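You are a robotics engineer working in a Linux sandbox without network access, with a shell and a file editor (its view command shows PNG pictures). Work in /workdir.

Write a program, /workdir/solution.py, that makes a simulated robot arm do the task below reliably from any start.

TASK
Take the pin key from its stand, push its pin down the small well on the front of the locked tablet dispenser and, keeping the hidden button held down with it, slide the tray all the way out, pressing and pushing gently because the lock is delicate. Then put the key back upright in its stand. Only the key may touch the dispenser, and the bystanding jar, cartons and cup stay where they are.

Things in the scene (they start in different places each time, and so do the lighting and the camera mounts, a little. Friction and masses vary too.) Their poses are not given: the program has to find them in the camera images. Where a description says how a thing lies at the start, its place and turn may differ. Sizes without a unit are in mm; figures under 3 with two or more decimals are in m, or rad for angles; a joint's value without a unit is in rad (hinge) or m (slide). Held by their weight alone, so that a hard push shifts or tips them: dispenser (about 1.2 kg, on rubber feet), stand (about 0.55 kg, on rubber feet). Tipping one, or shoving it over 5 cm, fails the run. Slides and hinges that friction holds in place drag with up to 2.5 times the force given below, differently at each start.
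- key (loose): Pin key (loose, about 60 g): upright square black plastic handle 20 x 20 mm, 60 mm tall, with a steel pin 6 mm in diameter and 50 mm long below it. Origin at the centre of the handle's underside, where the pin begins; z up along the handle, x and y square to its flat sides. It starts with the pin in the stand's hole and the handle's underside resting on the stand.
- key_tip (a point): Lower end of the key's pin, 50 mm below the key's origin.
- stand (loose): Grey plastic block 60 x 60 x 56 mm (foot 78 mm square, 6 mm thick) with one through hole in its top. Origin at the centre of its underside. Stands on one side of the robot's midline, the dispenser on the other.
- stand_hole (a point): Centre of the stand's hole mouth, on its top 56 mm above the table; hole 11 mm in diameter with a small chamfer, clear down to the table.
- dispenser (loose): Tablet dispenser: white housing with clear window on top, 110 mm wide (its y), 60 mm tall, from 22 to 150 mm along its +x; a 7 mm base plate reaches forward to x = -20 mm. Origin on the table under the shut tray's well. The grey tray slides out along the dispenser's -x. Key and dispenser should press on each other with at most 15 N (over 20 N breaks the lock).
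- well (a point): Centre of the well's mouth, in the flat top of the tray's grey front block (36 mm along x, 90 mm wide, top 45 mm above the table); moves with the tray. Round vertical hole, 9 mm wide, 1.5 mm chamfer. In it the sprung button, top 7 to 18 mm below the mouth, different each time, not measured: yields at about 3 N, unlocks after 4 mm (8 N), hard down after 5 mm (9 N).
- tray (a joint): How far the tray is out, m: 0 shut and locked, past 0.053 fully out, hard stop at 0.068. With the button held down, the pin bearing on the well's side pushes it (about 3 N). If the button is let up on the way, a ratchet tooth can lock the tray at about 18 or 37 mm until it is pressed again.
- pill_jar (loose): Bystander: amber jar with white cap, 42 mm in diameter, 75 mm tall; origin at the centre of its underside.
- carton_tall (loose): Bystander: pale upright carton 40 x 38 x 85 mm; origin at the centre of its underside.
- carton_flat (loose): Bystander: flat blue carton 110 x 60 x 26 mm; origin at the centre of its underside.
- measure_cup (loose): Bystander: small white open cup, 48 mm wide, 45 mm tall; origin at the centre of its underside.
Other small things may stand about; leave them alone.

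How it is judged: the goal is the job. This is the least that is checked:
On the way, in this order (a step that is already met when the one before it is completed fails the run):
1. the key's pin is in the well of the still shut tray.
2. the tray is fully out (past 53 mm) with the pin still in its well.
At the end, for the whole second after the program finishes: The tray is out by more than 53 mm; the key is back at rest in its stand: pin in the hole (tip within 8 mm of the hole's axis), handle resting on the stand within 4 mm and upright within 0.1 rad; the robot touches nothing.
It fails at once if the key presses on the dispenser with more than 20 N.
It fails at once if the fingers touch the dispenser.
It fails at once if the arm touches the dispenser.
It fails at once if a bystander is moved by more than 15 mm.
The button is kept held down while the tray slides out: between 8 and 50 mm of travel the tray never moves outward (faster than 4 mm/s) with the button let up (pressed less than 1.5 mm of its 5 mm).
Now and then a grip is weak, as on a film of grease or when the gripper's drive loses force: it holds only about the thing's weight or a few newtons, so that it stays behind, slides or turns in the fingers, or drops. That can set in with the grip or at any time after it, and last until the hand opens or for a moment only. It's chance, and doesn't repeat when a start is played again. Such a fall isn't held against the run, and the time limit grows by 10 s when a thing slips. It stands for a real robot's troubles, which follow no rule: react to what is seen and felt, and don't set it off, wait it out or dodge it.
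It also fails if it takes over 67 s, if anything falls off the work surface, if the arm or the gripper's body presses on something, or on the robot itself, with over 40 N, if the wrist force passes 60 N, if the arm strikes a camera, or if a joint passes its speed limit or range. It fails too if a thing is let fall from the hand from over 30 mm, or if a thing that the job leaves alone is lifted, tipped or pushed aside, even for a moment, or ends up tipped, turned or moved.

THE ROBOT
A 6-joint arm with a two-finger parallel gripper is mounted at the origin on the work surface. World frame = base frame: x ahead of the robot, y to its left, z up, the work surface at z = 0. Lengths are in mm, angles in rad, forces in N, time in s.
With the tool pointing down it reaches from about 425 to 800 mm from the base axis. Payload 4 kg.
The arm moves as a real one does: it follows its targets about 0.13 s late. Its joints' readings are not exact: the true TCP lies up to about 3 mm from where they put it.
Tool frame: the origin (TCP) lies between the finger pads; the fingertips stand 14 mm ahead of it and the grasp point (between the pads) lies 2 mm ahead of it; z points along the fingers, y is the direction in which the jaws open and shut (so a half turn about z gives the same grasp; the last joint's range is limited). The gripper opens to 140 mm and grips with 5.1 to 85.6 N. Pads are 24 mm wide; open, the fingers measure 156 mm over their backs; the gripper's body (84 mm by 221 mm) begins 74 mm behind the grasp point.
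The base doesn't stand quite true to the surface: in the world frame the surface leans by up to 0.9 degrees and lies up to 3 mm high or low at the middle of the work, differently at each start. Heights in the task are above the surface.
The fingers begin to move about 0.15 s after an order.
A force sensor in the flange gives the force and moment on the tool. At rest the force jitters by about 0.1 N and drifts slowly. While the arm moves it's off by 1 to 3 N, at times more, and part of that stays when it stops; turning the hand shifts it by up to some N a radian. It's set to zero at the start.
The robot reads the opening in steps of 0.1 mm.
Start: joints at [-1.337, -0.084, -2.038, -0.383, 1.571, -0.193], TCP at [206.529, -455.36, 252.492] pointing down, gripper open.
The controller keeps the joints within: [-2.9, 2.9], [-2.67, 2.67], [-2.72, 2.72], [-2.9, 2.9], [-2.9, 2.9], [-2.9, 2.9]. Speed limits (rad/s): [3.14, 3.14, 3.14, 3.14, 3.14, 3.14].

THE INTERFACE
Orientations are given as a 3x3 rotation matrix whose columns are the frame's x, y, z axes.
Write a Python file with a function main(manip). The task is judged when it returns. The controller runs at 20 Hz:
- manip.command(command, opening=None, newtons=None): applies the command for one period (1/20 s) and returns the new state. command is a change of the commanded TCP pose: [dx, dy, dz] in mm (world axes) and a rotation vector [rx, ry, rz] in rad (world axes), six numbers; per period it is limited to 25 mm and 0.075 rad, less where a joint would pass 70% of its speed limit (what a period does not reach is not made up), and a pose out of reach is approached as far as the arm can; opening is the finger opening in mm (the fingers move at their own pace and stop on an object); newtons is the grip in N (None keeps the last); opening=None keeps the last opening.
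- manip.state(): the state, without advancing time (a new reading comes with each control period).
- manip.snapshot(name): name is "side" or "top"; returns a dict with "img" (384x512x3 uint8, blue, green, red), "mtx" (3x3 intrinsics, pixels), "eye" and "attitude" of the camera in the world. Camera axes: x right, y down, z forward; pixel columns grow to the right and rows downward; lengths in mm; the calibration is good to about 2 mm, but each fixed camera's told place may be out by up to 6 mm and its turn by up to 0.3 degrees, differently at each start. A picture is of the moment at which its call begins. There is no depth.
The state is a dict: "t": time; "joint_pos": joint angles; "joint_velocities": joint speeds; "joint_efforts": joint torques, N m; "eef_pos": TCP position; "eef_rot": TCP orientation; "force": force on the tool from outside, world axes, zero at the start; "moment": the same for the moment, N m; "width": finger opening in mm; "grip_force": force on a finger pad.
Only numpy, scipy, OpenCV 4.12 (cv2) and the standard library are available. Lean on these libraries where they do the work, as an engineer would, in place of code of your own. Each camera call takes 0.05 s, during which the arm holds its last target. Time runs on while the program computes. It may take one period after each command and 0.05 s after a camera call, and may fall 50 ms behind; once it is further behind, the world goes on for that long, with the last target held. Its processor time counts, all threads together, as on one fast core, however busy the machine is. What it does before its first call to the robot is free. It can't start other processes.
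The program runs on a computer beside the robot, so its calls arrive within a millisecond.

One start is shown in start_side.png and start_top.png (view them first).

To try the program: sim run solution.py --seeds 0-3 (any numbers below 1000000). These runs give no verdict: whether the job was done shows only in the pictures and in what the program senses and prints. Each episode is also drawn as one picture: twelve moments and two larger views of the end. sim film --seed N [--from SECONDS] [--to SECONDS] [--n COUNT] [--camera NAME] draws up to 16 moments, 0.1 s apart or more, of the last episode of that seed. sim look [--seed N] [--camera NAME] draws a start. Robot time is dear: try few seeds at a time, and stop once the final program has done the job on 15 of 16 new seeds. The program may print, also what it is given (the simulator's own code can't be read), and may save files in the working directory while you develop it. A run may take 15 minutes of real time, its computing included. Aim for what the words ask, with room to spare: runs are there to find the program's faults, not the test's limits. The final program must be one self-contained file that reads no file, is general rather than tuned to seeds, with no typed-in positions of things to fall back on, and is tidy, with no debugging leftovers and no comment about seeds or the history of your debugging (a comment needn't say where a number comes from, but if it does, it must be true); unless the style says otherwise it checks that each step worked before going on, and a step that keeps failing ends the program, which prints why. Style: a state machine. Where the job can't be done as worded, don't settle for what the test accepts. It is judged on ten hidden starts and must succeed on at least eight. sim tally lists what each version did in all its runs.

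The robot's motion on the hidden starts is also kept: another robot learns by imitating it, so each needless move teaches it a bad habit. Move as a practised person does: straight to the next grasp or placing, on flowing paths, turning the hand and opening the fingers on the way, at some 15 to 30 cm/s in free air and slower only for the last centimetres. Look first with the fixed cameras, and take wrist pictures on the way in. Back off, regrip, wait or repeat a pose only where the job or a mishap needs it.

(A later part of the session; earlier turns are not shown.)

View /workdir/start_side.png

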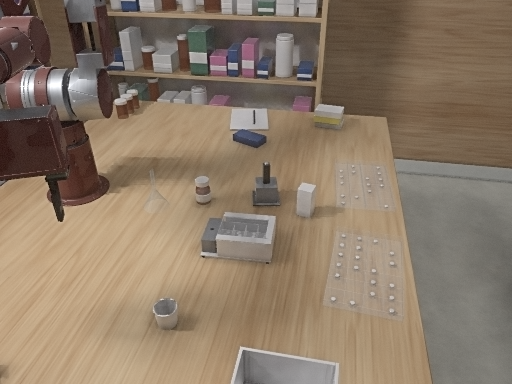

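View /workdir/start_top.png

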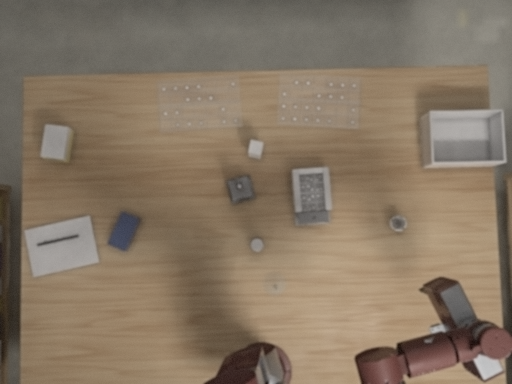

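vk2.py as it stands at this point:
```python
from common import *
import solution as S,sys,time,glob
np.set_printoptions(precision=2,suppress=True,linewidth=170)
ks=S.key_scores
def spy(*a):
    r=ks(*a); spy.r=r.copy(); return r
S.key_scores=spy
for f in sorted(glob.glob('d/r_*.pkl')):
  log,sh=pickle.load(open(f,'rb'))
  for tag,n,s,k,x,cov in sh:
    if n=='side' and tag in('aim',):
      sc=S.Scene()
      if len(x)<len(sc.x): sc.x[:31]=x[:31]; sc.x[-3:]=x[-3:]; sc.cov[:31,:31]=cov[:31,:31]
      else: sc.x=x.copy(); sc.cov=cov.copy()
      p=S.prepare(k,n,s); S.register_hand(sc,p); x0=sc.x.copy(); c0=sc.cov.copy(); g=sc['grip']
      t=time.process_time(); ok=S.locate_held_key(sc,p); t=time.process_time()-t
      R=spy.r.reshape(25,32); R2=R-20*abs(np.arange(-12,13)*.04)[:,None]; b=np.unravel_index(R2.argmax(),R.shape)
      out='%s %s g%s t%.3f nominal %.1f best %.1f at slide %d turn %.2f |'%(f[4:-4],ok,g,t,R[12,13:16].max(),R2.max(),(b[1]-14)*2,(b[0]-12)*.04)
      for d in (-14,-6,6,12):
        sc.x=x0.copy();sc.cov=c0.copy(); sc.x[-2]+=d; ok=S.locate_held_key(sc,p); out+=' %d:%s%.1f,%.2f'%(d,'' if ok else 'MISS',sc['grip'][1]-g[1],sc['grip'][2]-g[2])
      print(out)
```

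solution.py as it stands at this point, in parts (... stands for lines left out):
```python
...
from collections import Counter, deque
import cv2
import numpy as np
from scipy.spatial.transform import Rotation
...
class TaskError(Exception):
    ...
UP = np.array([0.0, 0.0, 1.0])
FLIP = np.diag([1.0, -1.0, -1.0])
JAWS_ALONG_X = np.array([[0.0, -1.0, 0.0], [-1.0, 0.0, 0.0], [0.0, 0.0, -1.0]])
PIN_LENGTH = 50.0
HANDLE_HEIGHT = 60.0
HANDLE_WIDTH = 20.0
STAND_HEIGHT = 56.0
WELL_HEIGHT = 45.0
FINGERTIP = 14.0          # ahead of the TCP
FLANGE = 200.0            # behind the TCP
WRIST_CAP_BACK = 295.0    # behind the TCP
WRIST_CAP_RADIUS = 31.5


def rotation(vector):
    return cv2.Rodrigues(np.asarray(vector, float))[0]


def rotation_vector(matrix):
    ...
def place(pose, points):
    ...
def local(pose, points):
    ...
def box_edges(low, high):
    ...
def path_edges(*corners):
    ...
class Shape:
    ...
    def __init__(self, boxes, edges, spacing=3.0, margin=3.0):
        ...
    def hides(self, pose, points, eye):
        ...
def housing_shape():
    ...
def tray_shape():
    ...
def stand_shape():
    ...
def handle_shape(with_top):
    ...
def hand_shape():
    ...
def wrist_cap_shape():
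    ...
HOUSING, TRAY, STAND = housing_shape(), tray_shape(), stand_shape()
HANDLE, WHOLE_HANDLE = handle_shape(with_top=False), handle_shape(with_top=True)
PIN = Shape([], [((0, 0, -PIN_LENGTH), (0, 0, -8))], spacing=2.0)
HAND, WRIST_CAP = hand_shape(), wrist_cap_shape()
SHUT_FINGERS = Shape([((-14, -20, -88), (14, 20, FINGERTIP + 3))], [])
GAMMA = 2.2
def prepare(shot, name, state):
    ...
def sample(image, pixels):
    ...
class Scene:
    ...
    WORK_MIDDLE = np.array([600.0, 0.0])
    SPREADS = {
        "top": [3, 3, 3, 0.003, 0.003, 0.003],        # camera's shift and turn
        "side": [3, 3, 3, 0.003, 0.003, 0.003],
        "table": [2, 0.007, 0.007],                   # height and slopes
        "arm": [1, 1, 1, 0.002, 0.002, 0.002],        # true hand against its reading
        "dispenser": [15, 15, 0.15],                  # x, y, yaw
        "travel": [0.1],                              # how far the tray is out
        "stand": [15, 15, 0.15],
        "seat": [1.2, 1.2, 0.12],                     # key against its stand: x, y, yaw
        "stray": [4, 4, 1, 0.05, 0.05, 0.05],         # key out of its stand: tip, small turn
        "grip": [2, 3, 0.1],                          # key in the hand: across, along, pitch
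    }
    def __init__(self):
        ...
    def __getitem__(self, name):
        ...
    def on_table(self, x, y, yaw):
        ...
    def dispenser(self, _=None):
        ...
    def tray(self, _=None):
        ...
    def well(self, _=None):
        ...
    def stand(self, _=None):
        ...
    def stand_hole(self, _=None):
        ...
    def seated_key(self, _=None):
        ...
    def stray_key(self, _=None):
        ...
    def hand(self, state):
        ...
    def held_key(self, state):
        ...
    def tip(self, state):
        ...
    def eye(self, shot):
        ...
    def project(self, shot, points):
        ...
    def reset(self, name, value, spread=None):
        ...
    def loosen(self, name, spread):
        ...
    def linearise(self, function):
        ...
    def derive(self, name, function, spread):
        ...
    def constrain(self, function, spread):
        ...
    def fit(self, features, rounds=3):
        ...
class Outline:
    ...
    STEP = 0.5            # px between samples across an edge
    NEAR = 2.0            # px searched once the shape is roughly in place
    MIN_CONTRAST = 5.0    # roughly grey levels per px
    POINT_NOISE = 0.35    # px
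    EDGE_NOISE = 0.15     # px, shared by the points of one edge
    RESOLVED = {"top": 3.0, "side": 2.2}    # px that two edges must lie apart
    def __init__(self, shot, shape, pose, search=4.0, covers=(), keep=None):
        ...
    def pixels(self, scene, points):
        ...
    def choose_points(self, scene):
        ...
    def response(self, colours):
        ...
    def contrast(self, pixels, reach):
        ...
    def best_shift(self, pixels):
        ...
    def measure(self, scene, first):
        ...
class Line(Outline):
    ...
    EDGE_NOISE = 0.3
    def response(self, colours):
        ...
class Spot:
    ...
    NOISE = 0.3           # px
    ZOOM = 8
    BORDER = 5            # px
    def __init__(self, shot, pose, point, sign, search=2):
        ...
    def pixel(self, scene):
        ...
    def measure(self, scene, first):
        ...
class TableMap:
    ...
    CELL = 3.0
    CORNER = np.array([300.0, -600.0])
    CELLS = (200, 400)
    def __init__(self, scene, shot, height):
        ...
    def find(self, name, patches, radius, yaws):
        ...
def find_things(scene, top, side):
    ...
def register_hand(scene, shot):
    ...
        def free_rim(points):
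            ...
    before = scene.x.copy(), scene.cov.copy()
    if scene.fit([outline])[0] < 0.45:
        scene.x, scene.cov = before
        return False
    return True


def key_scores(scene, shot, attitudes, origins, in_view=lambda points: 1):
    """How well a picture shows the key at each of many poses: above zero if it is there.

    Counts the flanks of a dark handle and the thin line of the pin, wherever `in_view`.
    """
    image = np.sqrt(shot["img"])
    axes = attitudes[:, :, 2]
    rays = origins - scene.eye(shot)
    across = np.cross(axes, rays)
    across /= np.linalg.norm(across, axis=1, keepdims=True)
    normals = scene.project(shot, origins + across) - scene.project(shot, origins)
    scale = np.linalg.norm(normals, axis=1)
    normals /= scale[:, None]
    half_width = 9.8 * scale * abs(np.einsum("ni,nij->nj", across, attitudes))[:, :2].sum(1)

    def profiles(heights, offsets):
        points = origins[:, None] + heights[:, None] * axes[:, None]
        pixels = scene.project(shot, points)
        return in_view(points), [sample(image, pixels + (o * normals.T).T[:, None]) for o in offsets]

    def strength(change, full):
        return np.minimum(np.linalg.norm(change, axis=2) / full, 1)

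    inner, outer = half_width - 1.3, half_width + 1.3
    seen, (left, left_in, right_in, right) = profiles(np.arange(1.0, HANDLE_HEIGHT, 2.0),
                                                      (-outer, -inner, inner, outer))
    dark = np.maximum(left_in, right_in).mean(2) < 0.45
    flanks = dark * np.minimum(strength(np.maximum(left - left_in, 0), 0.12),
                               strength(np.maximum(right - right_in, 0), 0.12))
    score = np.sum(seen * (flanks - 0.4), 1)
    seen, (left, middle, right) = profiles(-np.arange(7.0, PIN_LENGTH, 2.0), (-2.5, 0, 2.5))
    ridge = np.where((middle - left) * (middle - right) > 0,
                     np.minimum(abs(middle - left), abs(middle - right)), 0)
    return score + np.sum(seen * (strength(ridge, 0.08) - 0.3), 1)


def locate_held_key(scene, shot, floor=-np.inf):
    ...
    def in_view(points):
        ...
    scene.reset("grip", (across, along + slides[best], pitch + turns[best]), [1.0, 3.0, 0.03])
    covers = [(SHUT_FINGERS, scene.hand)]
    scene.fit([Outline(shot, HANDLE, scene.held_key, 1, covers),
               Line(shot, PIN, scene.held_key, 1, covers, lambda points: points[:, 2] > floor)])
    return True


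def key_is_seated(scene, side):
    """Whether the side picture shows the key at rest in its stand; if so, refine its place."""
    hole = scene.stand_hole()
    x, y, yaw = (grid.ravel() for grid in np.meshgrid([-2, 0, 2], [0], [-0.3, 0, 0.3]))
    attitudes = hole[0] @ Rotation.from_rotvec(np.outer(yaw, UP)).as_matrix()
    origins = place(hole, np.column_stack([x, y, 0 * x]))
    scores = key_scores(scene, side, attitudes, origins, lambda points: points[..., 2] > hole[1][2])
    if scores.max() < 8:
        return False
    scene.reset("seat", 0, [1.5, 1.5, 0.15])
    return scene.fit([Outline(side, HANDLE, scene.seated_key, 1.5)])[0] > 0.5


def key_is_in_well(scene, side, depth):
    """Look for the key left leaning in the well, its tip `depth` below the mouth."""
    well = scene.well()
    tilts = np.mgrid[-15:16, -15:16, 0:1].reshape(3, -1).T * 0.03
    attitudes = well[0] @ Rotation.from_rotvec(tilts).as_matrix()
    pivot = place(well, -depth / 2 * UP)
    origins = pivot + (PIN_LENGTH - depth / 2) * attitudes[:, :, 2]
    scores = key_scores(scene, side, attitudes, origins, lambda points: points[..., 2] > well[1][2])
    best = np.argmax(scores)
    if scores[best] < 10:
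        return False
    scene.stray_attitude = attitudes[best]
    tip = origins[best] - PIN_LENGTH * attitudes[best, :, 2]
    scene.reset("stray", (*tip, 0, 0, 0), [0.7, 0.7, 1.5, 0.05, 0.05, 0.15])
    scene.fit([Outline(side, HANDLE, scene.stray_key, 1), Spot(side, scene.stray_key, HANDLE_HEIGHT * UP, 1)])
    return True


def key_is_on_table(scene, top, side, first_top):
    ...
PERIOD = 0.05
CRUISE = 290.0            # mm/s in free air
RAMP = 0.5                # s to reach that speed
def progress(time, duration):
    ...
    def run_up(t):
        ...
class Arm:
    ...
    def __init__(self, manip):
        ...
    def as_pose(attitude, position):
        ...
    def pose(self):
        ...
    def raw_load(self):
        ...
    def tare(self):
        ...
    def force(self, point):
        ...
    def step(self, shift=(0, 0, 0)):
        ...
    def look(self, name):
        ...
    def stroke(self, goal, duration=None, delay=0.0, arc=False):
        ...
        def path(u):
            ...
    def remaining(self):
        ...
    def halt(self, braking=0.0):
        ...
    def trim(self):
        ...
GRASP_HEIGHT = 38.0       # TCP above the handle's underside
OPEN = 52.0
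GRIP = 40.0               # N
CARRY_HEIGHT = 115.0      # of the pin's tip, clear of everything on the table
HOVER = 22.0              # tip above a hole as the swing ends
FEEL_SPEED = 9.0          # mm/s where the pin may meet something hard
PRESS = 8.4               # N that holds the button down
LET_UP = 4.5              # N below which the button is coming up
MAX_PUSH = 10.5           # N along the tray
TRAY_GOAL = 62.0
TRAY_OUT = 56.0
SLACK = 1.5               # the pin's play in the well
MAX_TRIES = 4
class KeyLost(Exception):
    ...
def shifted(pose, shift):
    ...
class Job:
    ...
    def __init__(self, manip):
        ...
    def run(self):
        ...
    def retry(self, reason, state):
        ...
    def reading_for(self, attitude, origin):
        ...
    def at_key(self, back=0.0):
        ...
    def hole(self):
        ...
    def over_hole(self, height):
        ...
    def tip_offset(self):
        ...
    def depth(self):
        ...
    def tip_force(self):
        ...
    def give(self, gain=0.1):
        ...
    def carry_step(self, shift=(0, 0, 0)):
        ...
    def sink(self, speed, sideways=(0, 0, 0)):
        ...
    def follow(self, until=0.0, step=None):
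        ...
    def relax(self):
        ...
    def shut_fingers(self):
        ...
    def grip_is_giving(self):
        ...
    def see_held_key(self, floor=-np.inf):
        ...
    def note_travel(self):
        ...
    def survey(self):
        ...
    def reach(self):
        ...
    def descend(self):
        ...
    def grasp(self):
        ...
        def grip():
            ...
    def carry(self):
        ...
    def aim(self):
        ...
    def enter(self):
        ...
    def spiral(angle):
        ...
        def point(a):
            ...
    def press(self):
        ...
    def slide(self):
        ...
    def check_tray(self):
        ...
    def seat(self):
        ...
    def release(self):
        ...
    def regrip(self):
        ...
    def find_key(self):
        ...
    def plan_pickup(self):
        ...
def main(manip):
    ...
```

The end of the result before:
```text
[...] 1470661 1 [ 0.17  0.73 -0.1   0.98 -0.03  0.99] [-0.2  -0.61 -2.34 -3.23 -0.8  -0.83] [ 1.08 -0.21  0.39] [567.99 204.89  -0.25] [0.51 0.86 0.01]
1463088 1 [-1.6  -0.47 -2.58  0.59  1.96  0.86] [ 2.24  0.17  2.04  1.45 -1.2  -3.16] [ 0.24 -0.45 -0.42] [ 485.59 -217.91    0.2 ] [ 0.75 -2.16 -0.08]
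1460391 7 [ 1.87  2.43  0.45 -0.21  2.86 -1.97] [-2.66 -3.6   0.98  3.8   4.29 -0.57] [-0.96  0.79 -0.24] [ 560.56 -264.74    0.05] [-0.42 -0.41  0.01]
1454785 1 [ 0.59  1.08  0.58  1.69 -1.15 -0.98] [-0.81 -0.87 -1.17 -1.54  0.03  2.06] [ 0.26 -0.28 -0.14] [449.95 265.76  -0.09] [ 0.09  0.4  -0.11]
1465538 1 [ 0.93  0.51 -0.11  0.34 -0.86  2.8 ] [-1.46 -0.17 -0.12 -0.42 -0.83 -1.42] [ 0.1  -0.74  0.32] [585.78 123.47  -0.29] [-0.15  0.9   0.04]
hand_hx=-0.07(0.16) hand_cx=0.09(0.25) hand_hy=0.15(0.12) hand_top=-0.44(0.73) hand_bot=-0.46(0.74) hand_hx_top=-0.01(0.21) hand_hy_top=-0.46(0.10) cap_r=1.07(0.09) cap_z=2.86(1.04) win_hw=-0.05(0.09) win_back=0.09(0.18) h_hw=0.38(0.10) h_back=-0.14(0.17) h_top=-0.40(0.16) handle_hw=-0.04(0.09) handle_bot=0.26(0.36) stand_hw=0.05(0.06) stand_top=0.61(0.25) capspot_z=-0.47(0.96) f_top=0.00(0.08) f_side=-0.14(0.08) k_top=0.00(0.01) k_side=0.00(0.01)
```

```bash
cd /workdir; cat > ed.py <<'E'
s=open('solution.py').read()
def rep(a,b):
    global s
    assert s.count(a)==1,(s.count(a),a); s=s.replace(a,b)
def between(a,b,new):
    global s
    i=s.index(a); j=s.index(b,i) if b else len(s); s=s[:i]+new+s[j:]
def save(): open('solution.py','w').write(s)
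E
python3 - <<'E'
exec(open('ed.py').read())
rep("WRIST_CAP_BACK = 295.0","WRIST_CAP_BACK = 292.5")
rep("WRIST_CAP_RADIUS = 31.5","WRIST_CAP_RADIUS = 32.5")
between("def key_scores","def key_is_seated",'''def key_scores(scene, shot, attitudes, origins, floor=-np.inf, blind=None):
    """How well a picture shows the key at each of many poses: above zero if it is there.

    Counts the outline of a dark handle and the thin line of the pin. Points below the
    height `floor`, or where the image `blind` is set, count neither way.
    """
    image = np.sqrt(shot["img"])
    eyes = np.einsum("ni,nij->nj", scene.eye(shot) - origins, attitudes)

    def trace(starts, ends, count):
        """Pixels along segments of the key, the segments' normals, and a weight per pixel."""
        world = [points @ attitudes.transpose(0, 2, 1) + origins[:, None] for points in (starts, ends)]
        first, last = (scene.project(shot, points) for points in world)
        share = (np.arange(count) + 0.5) / count
        pixels = first[:, :, None] + share[:, None] * (last - first)[:, :, None]
        heights = world[0][..., 2:] + share * (world[1] - world[0])[..., 2:]
        length = np.linalg.norm(last - first, axis=2, keepdims=True)
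        weights = (heights > floor) * length / count
        if blind is not None:
            weights *= 1 - look_up(blind, pixels)[..., 0]
        return pixels, ((last - first)[..., ::-1] * (1, -1) / length)[:, :, None], weights

    def look_up(picture, pixels):
        return sample(picture, pixels.reshape(len(pixels), -1, 2)).reshape(*pixels.shape[:-1], -1)

    def strength(change, full):
        return np.minimum(np.linalg.norm(change, axis=-1) / full, 1)

    score = 0
    low, high = HANDLE.boxes[0]
    centres = scene.project(shot, origins + HANDLE_HEIGHT / 2 * attitudes[:, :, 2])
    edges = np.array(box_edges(low, high))
    for group, count, worth in ((edges[8:], 20, 1.0), (edges[:8], 4, 1.5)):
        middles = group.mean(1)
        facing = (middles == low) & (eyes[:, None] < low) | (middles == high) & (eyes[:, None] > high)
        pixels, normals, weights = trace(group[:, 0], group[:, 1], count)
        normals = normals * np.sign(np.sum(normals * (pixels - centres[:, None, None]), -1, keepdims=True))
        inside, outside = look_up(image, pixels - 1.2 * normals), look_up(image, pixels + 1.2 * normals)
        found = (inside.mean(-1) < 0.45) * strength(np.maximum(outside - inside, 0), 0.2)
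        score += worth * np.sum((facing.sum(2) == 1)[..., None] * weights * (found - 0.35), axis=(1, 2))

    count = 20
    pixels, normals, weights = trace(np.zeros((1, 3)), -PIN_LENGTH * UP[None], count)
    behind_handle = high[0] * eyes[:, 2] / abs(eyes[:, :2]).max(1)
    weights *= (np.arange(count) * PIN_LENGTH / count > behind_handle[:, None] + 1)[:, None]
    left, right = (look_up(image, pixels) - look_up(image, pixels + side * normals) for side in (-2.5, 2.5))
    ridge = np.where(left * right > 0, np.minimum(abs(left), abs(right)), 0)
    return score + np.sum(weights * (strength(ridge, 0.08) - 0.3), axis=(1, 2))


def locate_held_key(scene, shot, floor=-np.inf):
    """See whether the key has slid or turned in the fingers, and follow it if so.

    What is below the height `floor` counts as hidden. Returns whether the key has moved.
    """
    hand = scene.hand(shot["state"])
    across, along, pitch = scene["grip"]
    slides, turns = (grid.ravel() for grid in np.meshgrid(np.arange(-14, 18) * 2.0, np.arange(-10, 11) * 0.04))
    turned = hand[0] @ Rotation.from_rotvec(np.outer(pitch + turns, (0, 1, 0))).as_matrix()
    origins = hand[1] + across * turned[:, :, 0] + (along + slides)[:, None] * turned[:, :, 2]
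    corners = scene.project(shot, place(hand, np.reshape(box_edges(*SHUT_FINGERS.boxes[0]), (-1, 3))))
    fingers = cv2.fillConvexPoly(np.zeros(shot["img"].shape[:2], np.float32),
                                 cv2.convexHull(np.rint(corners).astype(np.int32)), 1.0)
    scores = key_scores(scene, shot, turned @ FLIP, origins, floor, fingers)
    unmoved = scores[(abs(slides) <= 2) & (turns == 0)].max()
    scores -= 25 * abs(turns)
    best = np.argmax(scores)
    if scores[best] < unmoved + 3.0:
        return False
    scene.reset("grip", (across, along + slides[best], pitch + turns[best]), [1.0, 3.0, 0.02])
    covers = [(SHUT_FINGERS, scene.hand)]
    scene.fit([Outline(shot, HANDLE, scene.held_key, 1, covers),
               Line(shot, PIN, scene.held_key, 1, covers, lambda points: points[:, 2] > floor)])
    return True


''')
rep("origins, lambda points: points[..., 2] > hole[1][2])","origins, floor=hole[1][2] - 1)")
rep("origins, lambda points: points[..., 2] > well[1][2])","origins, floor=well[1][2])")
save()
E
sed -i 's/reshape(25,32)/reshape(21,32)/; s/R-20\*abs(np.arange(-12,13)/R-25*abs(np.arange(-10,11)/; s/R\[12,13:16\]/R[10,13:16]/; s/(b\[0\]-12)/(b[0]-10)/; s/      print(out)/      print(out); print("    ",R[10,4:28].round().astype(int))/' vk2.py
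export OMP_NUM_THREADS=1 OPENBLAS_NUM_THREADS=1; python3 vk2.py
```

```text
1439660 False g[-0.32 38.13 -0.  ] t0.013 nominal 16.3 best 17.1 at slide -2 turn 0.04 | -14:-2.2,0.04 -6:MISS-6.0,0.00 6:-2.2,0.04 12:-2.2,0.04
     [ 5  5  6  7  7  9 12 15 16 16 14 13  9  3  1  0 -3 -4 -4 -5 -5 -5 -6 -4]
1439660 False g[ 0.5  36.22  0.  ] t0.012 nominal 14.5 best 14.5 at slide 2 turn 0.00 | -14:0.9,-0.00 -6:0.9,-0.00 6:0.9,-0.00 12:0.9,-0.00
     [-3 -3 -4 -6 -6 -5 -3  2  9 13 14 15 10  3  3  4  4  4  4  1  1  1  1  1]
1459397 False g[ 0.56 39.17  0.  ] t0.012 nominal 30.1 best 30.1 at slide 0 turn 0.00 | -14:0.0,0.00 -6:MISS-6.0,0.00 6:0.0,0.00 12:0.0,0.00
     [ 6  5  4  6  7  9 10 19 28 29 30 30 17 13 10 11  7  6  4  4  2  2  0 -2]
1460391 False g[ 1.18 38.38  0.  ] t0.011 nominal 29.5 best 29.5 at slide -2 turn 0.00 | -14:-3.2,0.01 -6:MISS-6.0,0.00 6:-3.2,0.01 12:-3.2,0.01
     [ 7  6  6  7  9 12 20 26 28 29 27 13  4  3  2  0 -1 -2 -2 -4 -5 -6 -8 -8]
1460391 False g[ 2.49 36.53 -0.  ] t0.011 nominal 20.9 best 20.9 at slide 2 turn 0.00 | -14:0.2,-0.00 -6:MISS-6.0,0.00 6:0.2,-0.00 12:0.2,-0.00
     [ 6  6  6  6  7  8 12 17 19 20 21 21 14  4  4  2  1  1 -1 -2 -2 -3 -4 -4]
1462675 False g[ 0.26 37.7   0.  ] t0.010 nominal 21.9 best 21.9 at slide -2 turn 0.00 | -14:-2.6,0.01 -6:MISS-6.0,0.00 6:-2.6,0.01 12:-2.6,0.01
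     [ 9  7  7  9 12 16 18 20 21 22 22 13  6  5  5  4  3  3  1  0 -1 -2 -2 -2]
1462675 False g[ 0.46 35.67  0.  ] t0.011 nominal 28.4 best 28.4 at slide 2 turn 0.00 | -14:0.6,0.01 -6:0.6,0.01 6:MISS6.0,0.00 12:0.6,0.01
     [ 6  6  7  8  8  8 10 17 25 27 28 28 28 15  8  7  5  7  6  5  3  3  3  1]
```

```bash
cd /workdir; python3 - <<'E'
exec(open('ed.py').read())
rep("look_up(image, pixels - 1.2 * normals), look_up(image, pixels + 1.2 * normals)","look_up(image, pixels - 0.8 * normals), look_up(image, pixels + 0.8 * normals)")
rep("strength(np.maximum(outside - inside, 0), 0.2)","strength(np.maximum(outside - inside, 0), 0.22)")
save()
E
export OMP_NUM_THREADS=1 OPENBLAS_NUM_THREADS=1; python3 vk2.py
cat > probe.py <<'E'
_enter=Job.enter
def enter(self):
    x0=self.scene.x.copy()
    nxt=_enter(self)
    x1=self.scene.x.copy(); self.scene.x=x0
    a=self.arm
    for i in range(4): a.step()
    a.tare(); out=[]
    for ax in (0,1):
        ends=[]
        for sg in (1,-1):
            d=np.eye(3)[ax]*sg
            for i in range(90):
                a.step(d*.2)
                if -self.tip_force()@d>.8: break
            ends.append((self.scene.tip(a.state)-self.hole()[1])[ax])
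        for i in range(14): a.step(-d*(ends[0]-ends[1]+1.6)/2/14)
        out.append((round(float(np.mean(ends)),2),round(float(ends[0]-ends[1]),1)))
    print('PROBE',out,np.round(self.hole()[1]))
    self.scene.x=x1
    return nxt
Job.enter=enter
E
cat solution.py probe.py devtail.py > dev.py; sim run dev.py --seeds 0-5 | grep -v drawn
```

```text
1439660 False g[-0.32 38.13 -0.  ] t0.013 nominal 12.7 best 14.0 at slide -4 turn 0.08 | -14:-2.4,0.07 -6:MISS-6.0,0.00 6:-2.4,0.07 12:-2.4,0.07
     [ 5  5  5  5  6  7  8 10 12 13 11  6  2  0 -2 -3 -5 -6 -6 -7 -7 -8 -8 -7]
1439660 False g[ 0.5  36.22  0.  ] t0.012 nominal 13.3 best 13.3 at slide 0 turn 0.00 | -14:0.7,-0.00 -6:0.7,-0.00 6:0.7,-0.00 12:0.7,-0.00
     [-3 -3 -4 -6 -6 -5 -4 -1  5 12 13 11  4  1  0  1  2  2 -1 -2 -1 -1 -1 -1]
1459397 False g[ 0.56 39.17  0.  ] t0.012 nominal 30.1 best 30.1 at slide 0 turn 0.00 | -14:0.0,0.00 -6:0.0,0.00 6:0.0,0.00 12:0.0,0.00
     [ 6  5  3  6  6  8 10 14 25 29 30 24 15 11 10  8  7  4  4  2  2  1 -1 -2]
1460391 False g[ 1.18 38.38  0.  ] t0.012 nominal 27.6 best 27.8 at slide -4 turn 0.00 | -14:-3.4,0.01 -6:MISS-6.0,0.00 6:-3.4,0.01 12:-3.4,0.01
     [ 7  6  6  7  9 11 16 25 28 28 11  5  4  2  2  0 -1 -2 -3 -4 -5 -7 -8 -8]
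1460391 False g[ 2.49 36.53 -0.  ] t0.011 nominal 20.0 best 20.0 at slide 0 turn 0.00 | -14:0.0,-0.00 -6:MISS-6.0,0.00 6:0.0,-0.00 12:0.0,-0.00
     [ 6  5  5  5  6  6  8 14 18 19 20 19  5  3  2  1  0 -1 -2 -3 -4 -5 -6 -6]
1462675 False g[ 0.26 37.7   0.  ] t0.011 nominal 21.8 best 21.8 at slide -2 turn 0.00 | -14:-2.6,0.01 -6:MISS-6.0,0.00 6:-2.6,0.01 12:-2.6,0.01
     [ 8  7  7  8 10 13 17 19 21 22 20  7  5  5  4  3  2  1  0  0 -2 -3 -3 -4]
1462675 False g[ 0.46 35.67  0.  ] t0.012 nominal 28.0 best 28.0 at slide 2 turn 0.00 | -14:0.6,0.01 -6:0.6,0.01 6:MISS6.0,0.00 12:0.6,0.01
     [ 6  6  7  7  6  7  8 12 22 27 28 28 27  7  5  5  3  2  3  1 -1  0 -2 -3]
seed 0: ran (32.6 s, 0.15 s of it while the program computed)
  peaks (forces smoothed over 0.04 s; joint_speed as a share of its limit): {'wrist_N': 16.24, 'joint_speed': 0.31}
  printed:
    1439660 survey@0.0 reach@0.1 descend@2.6 grasp@3.5 carry@3.9 aim@5.9 enter@6.4[-0.58 38.36 -0.1 ] 
      >>PROBE [(1.01, 3.1), (-0.39, 3.4)] [528. 187.  49.]
     press@12.6 slide@14.1 d=18.9 check_tray@18.1 
      >>the tray is seen 62 mm out
     carry@18.5 aim@20.6 enter@21.1[-0.83 38.4  -0.1 ] 
      >>PROBE [(-0.09, 5.6), (0.36, 5.6)] [577. -65.  58.]
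     seat@29.2 release@30.2 d=49.9 DONE enter:lat2.4,z-1.5..1.3 press:lat1.2,z-0.4..8.3 slide:lat7.7,z5.7..10.1 seat:lat1.0,z-1.2..2.2
seed 1: stopped at 67.00 s: out of time (67.0 s, 0.15 s of it while the program computed)
  peaks (forces smoothed over 0.04 s; joint_speed as a share of its limit): {'wrist_N': 9.61, 'joint_speed': 0.23}
seed 2: ran (32.95 s, 0.15 s of it while the program computed)
  peaks (forces smoothed over 0.04 s; joint_speed as a share of its limit): {'wrist_N': 14.74, 'joint_speed': 0.33}
  printed:
    1462675 survey@0.0 reach@0.1 descend@2.2 grasp@3.1 carry@3.5 aim@6.1 enter@6.6[ 0.03 37.89  0.02] 
      >>PROBE [(0.62, 2.9), (-1.01, 3.7)] [553. 253.  46.]
     press@12.8 slide@14.1 d=13.3 check_tray@17.8 
      >>the tray is seen 64 mm out
     carry@18.1 aim@20.7 enter@21.2[ 0.11 38.05  0.07] 
      >>PROBE [(0.88, 4.7), (1.55, 5.9)] [ 537. -168.   52.]
     seat@29.6 release@30.6 d=50.1 DONE enter:lat2.0,z-1.6..1.4 press:lat1.2,z-0.3..8.0 slide:lat6.2,z6.6..10.2 seat:lat0.1,z-0.9..0.6
seed 3: ran (34.29 s, 0.14 s of it while the program computed)
  peaks (forces smoothed over 0.04 s; joint_speed as a share of its limit): {'wrist_N': 9.39, 'joint_speed': 0.26}
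  printed:
    1460391 survey@0.0 reach@0.1 descend@3.1 grasp@4.0 carry@4.4 aim@6.9 enter@7.4[ 1.65 38.71  0.05] 
      >>PROBE [(0.4, 3.0), (0.92, 3.9)] [ 560. -264.   43.]
     press@14.3 slide@16.0 d=21.4 check_tray@19.7 
      >>the tray is seen 62 mm out
     carry@20.0 aim@22.4 enter@22.9[ 1.47 38.67 -0.08] 
      >>PROBE [(0.1, 5.5), (-0.22, 6.0)] [538. 119.  54.]
     seat@30.9 release@32.0 d=50.6 DONE enter:lat1.6,z-1.6..0.8 press:lat1.0,z-0.4..8.4 slide:lat4.1,z7.3..10.1 seat:lat0.1,z-0.4..1.0
seed 4: ran (33.05 s, 0.15 s of it while the program computed)
  peaks (forces smoothed over 0.04 s; joint_speed as a share of its limit): {'wrist_N': 15.25, 'joint_speed': 0.26}
  printed:
    1465538 survey@0.0 reach@0.1 descend@2.5 grasp@3.4 carry@3.8 aim@6.1 enter@6.6[-0.43 39.02  0.07] 
      >>PROBE [(1.0, 3.4), (0.26, 3.7)] [588. 120.  47.]
     press@13.3 slide@14.5 d=14.2 check_tray@18.2 
      >>the tray is seen 62 mm out
     carry@18.5 aim@20.9 enter@21.4[-0.53 39.27  0.15] 
      >>PROBE [(0.0, 5.4), (0.7, 5.9)] [ 663. -204.   58.]
     seat@29.7 release@30.8 d=50.3 DONE enter:lat2.1,z-1.6..1.8 press:lat1.1,z-0.5..8.1 slide:lat6.8,z6.3..9.7 seat:lat0.1,z-1.1..1.3
seed 5: ran (65.64 s, 0.14 s of it while the program computed)
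  peaks (forces smoothed over 0.04 s; joint_speed as a share of its limit): {'wrist_N': 18.69, 'joint_speed': 0.35}
  printed:
    1448422 survey@0.0 reach@0.1 descend@3.7 grasp@4.6 carry@5.0 aim@7.8 enter@8.3[ 1.39 38.47  0.3 ] 
      >>the pin does not find the hole
     
      >>PROBE [(12.86, 17.0), (21.27, 17.0)] [ 420. -153.   42.]
     aim@40.4 enter@40.9[ 1.39 38.51  0.28] 
      >>the pin touched the rim on its way in
     
      >>PROBE [(-0.53, 2.4), (4.68, 0.6)] [ 420. -153.   42.]
     press@48.6 slide@49.7 d=12.5 check_tray@53.5 
      >>the tray is seen 62 mm out
     carry@53.7 aim@56.5 enter@57.0[ 3.28 38.22  1.26] 
      >>the pin touched the rim on its way in
     
      >>PROBE [(-1.47, 1.0), (0.03, 0.8)] [538. 288.  58.]
     seat@61.7 release@63.3 d=50.2 DONE enter:lat2.2,z-2.4..7.3 press:lat1.3,z-0.8..8.3 slide:lat6.4,z6.2..9.9 seat:lat0.9,z-0.0..2.1
6 run
```

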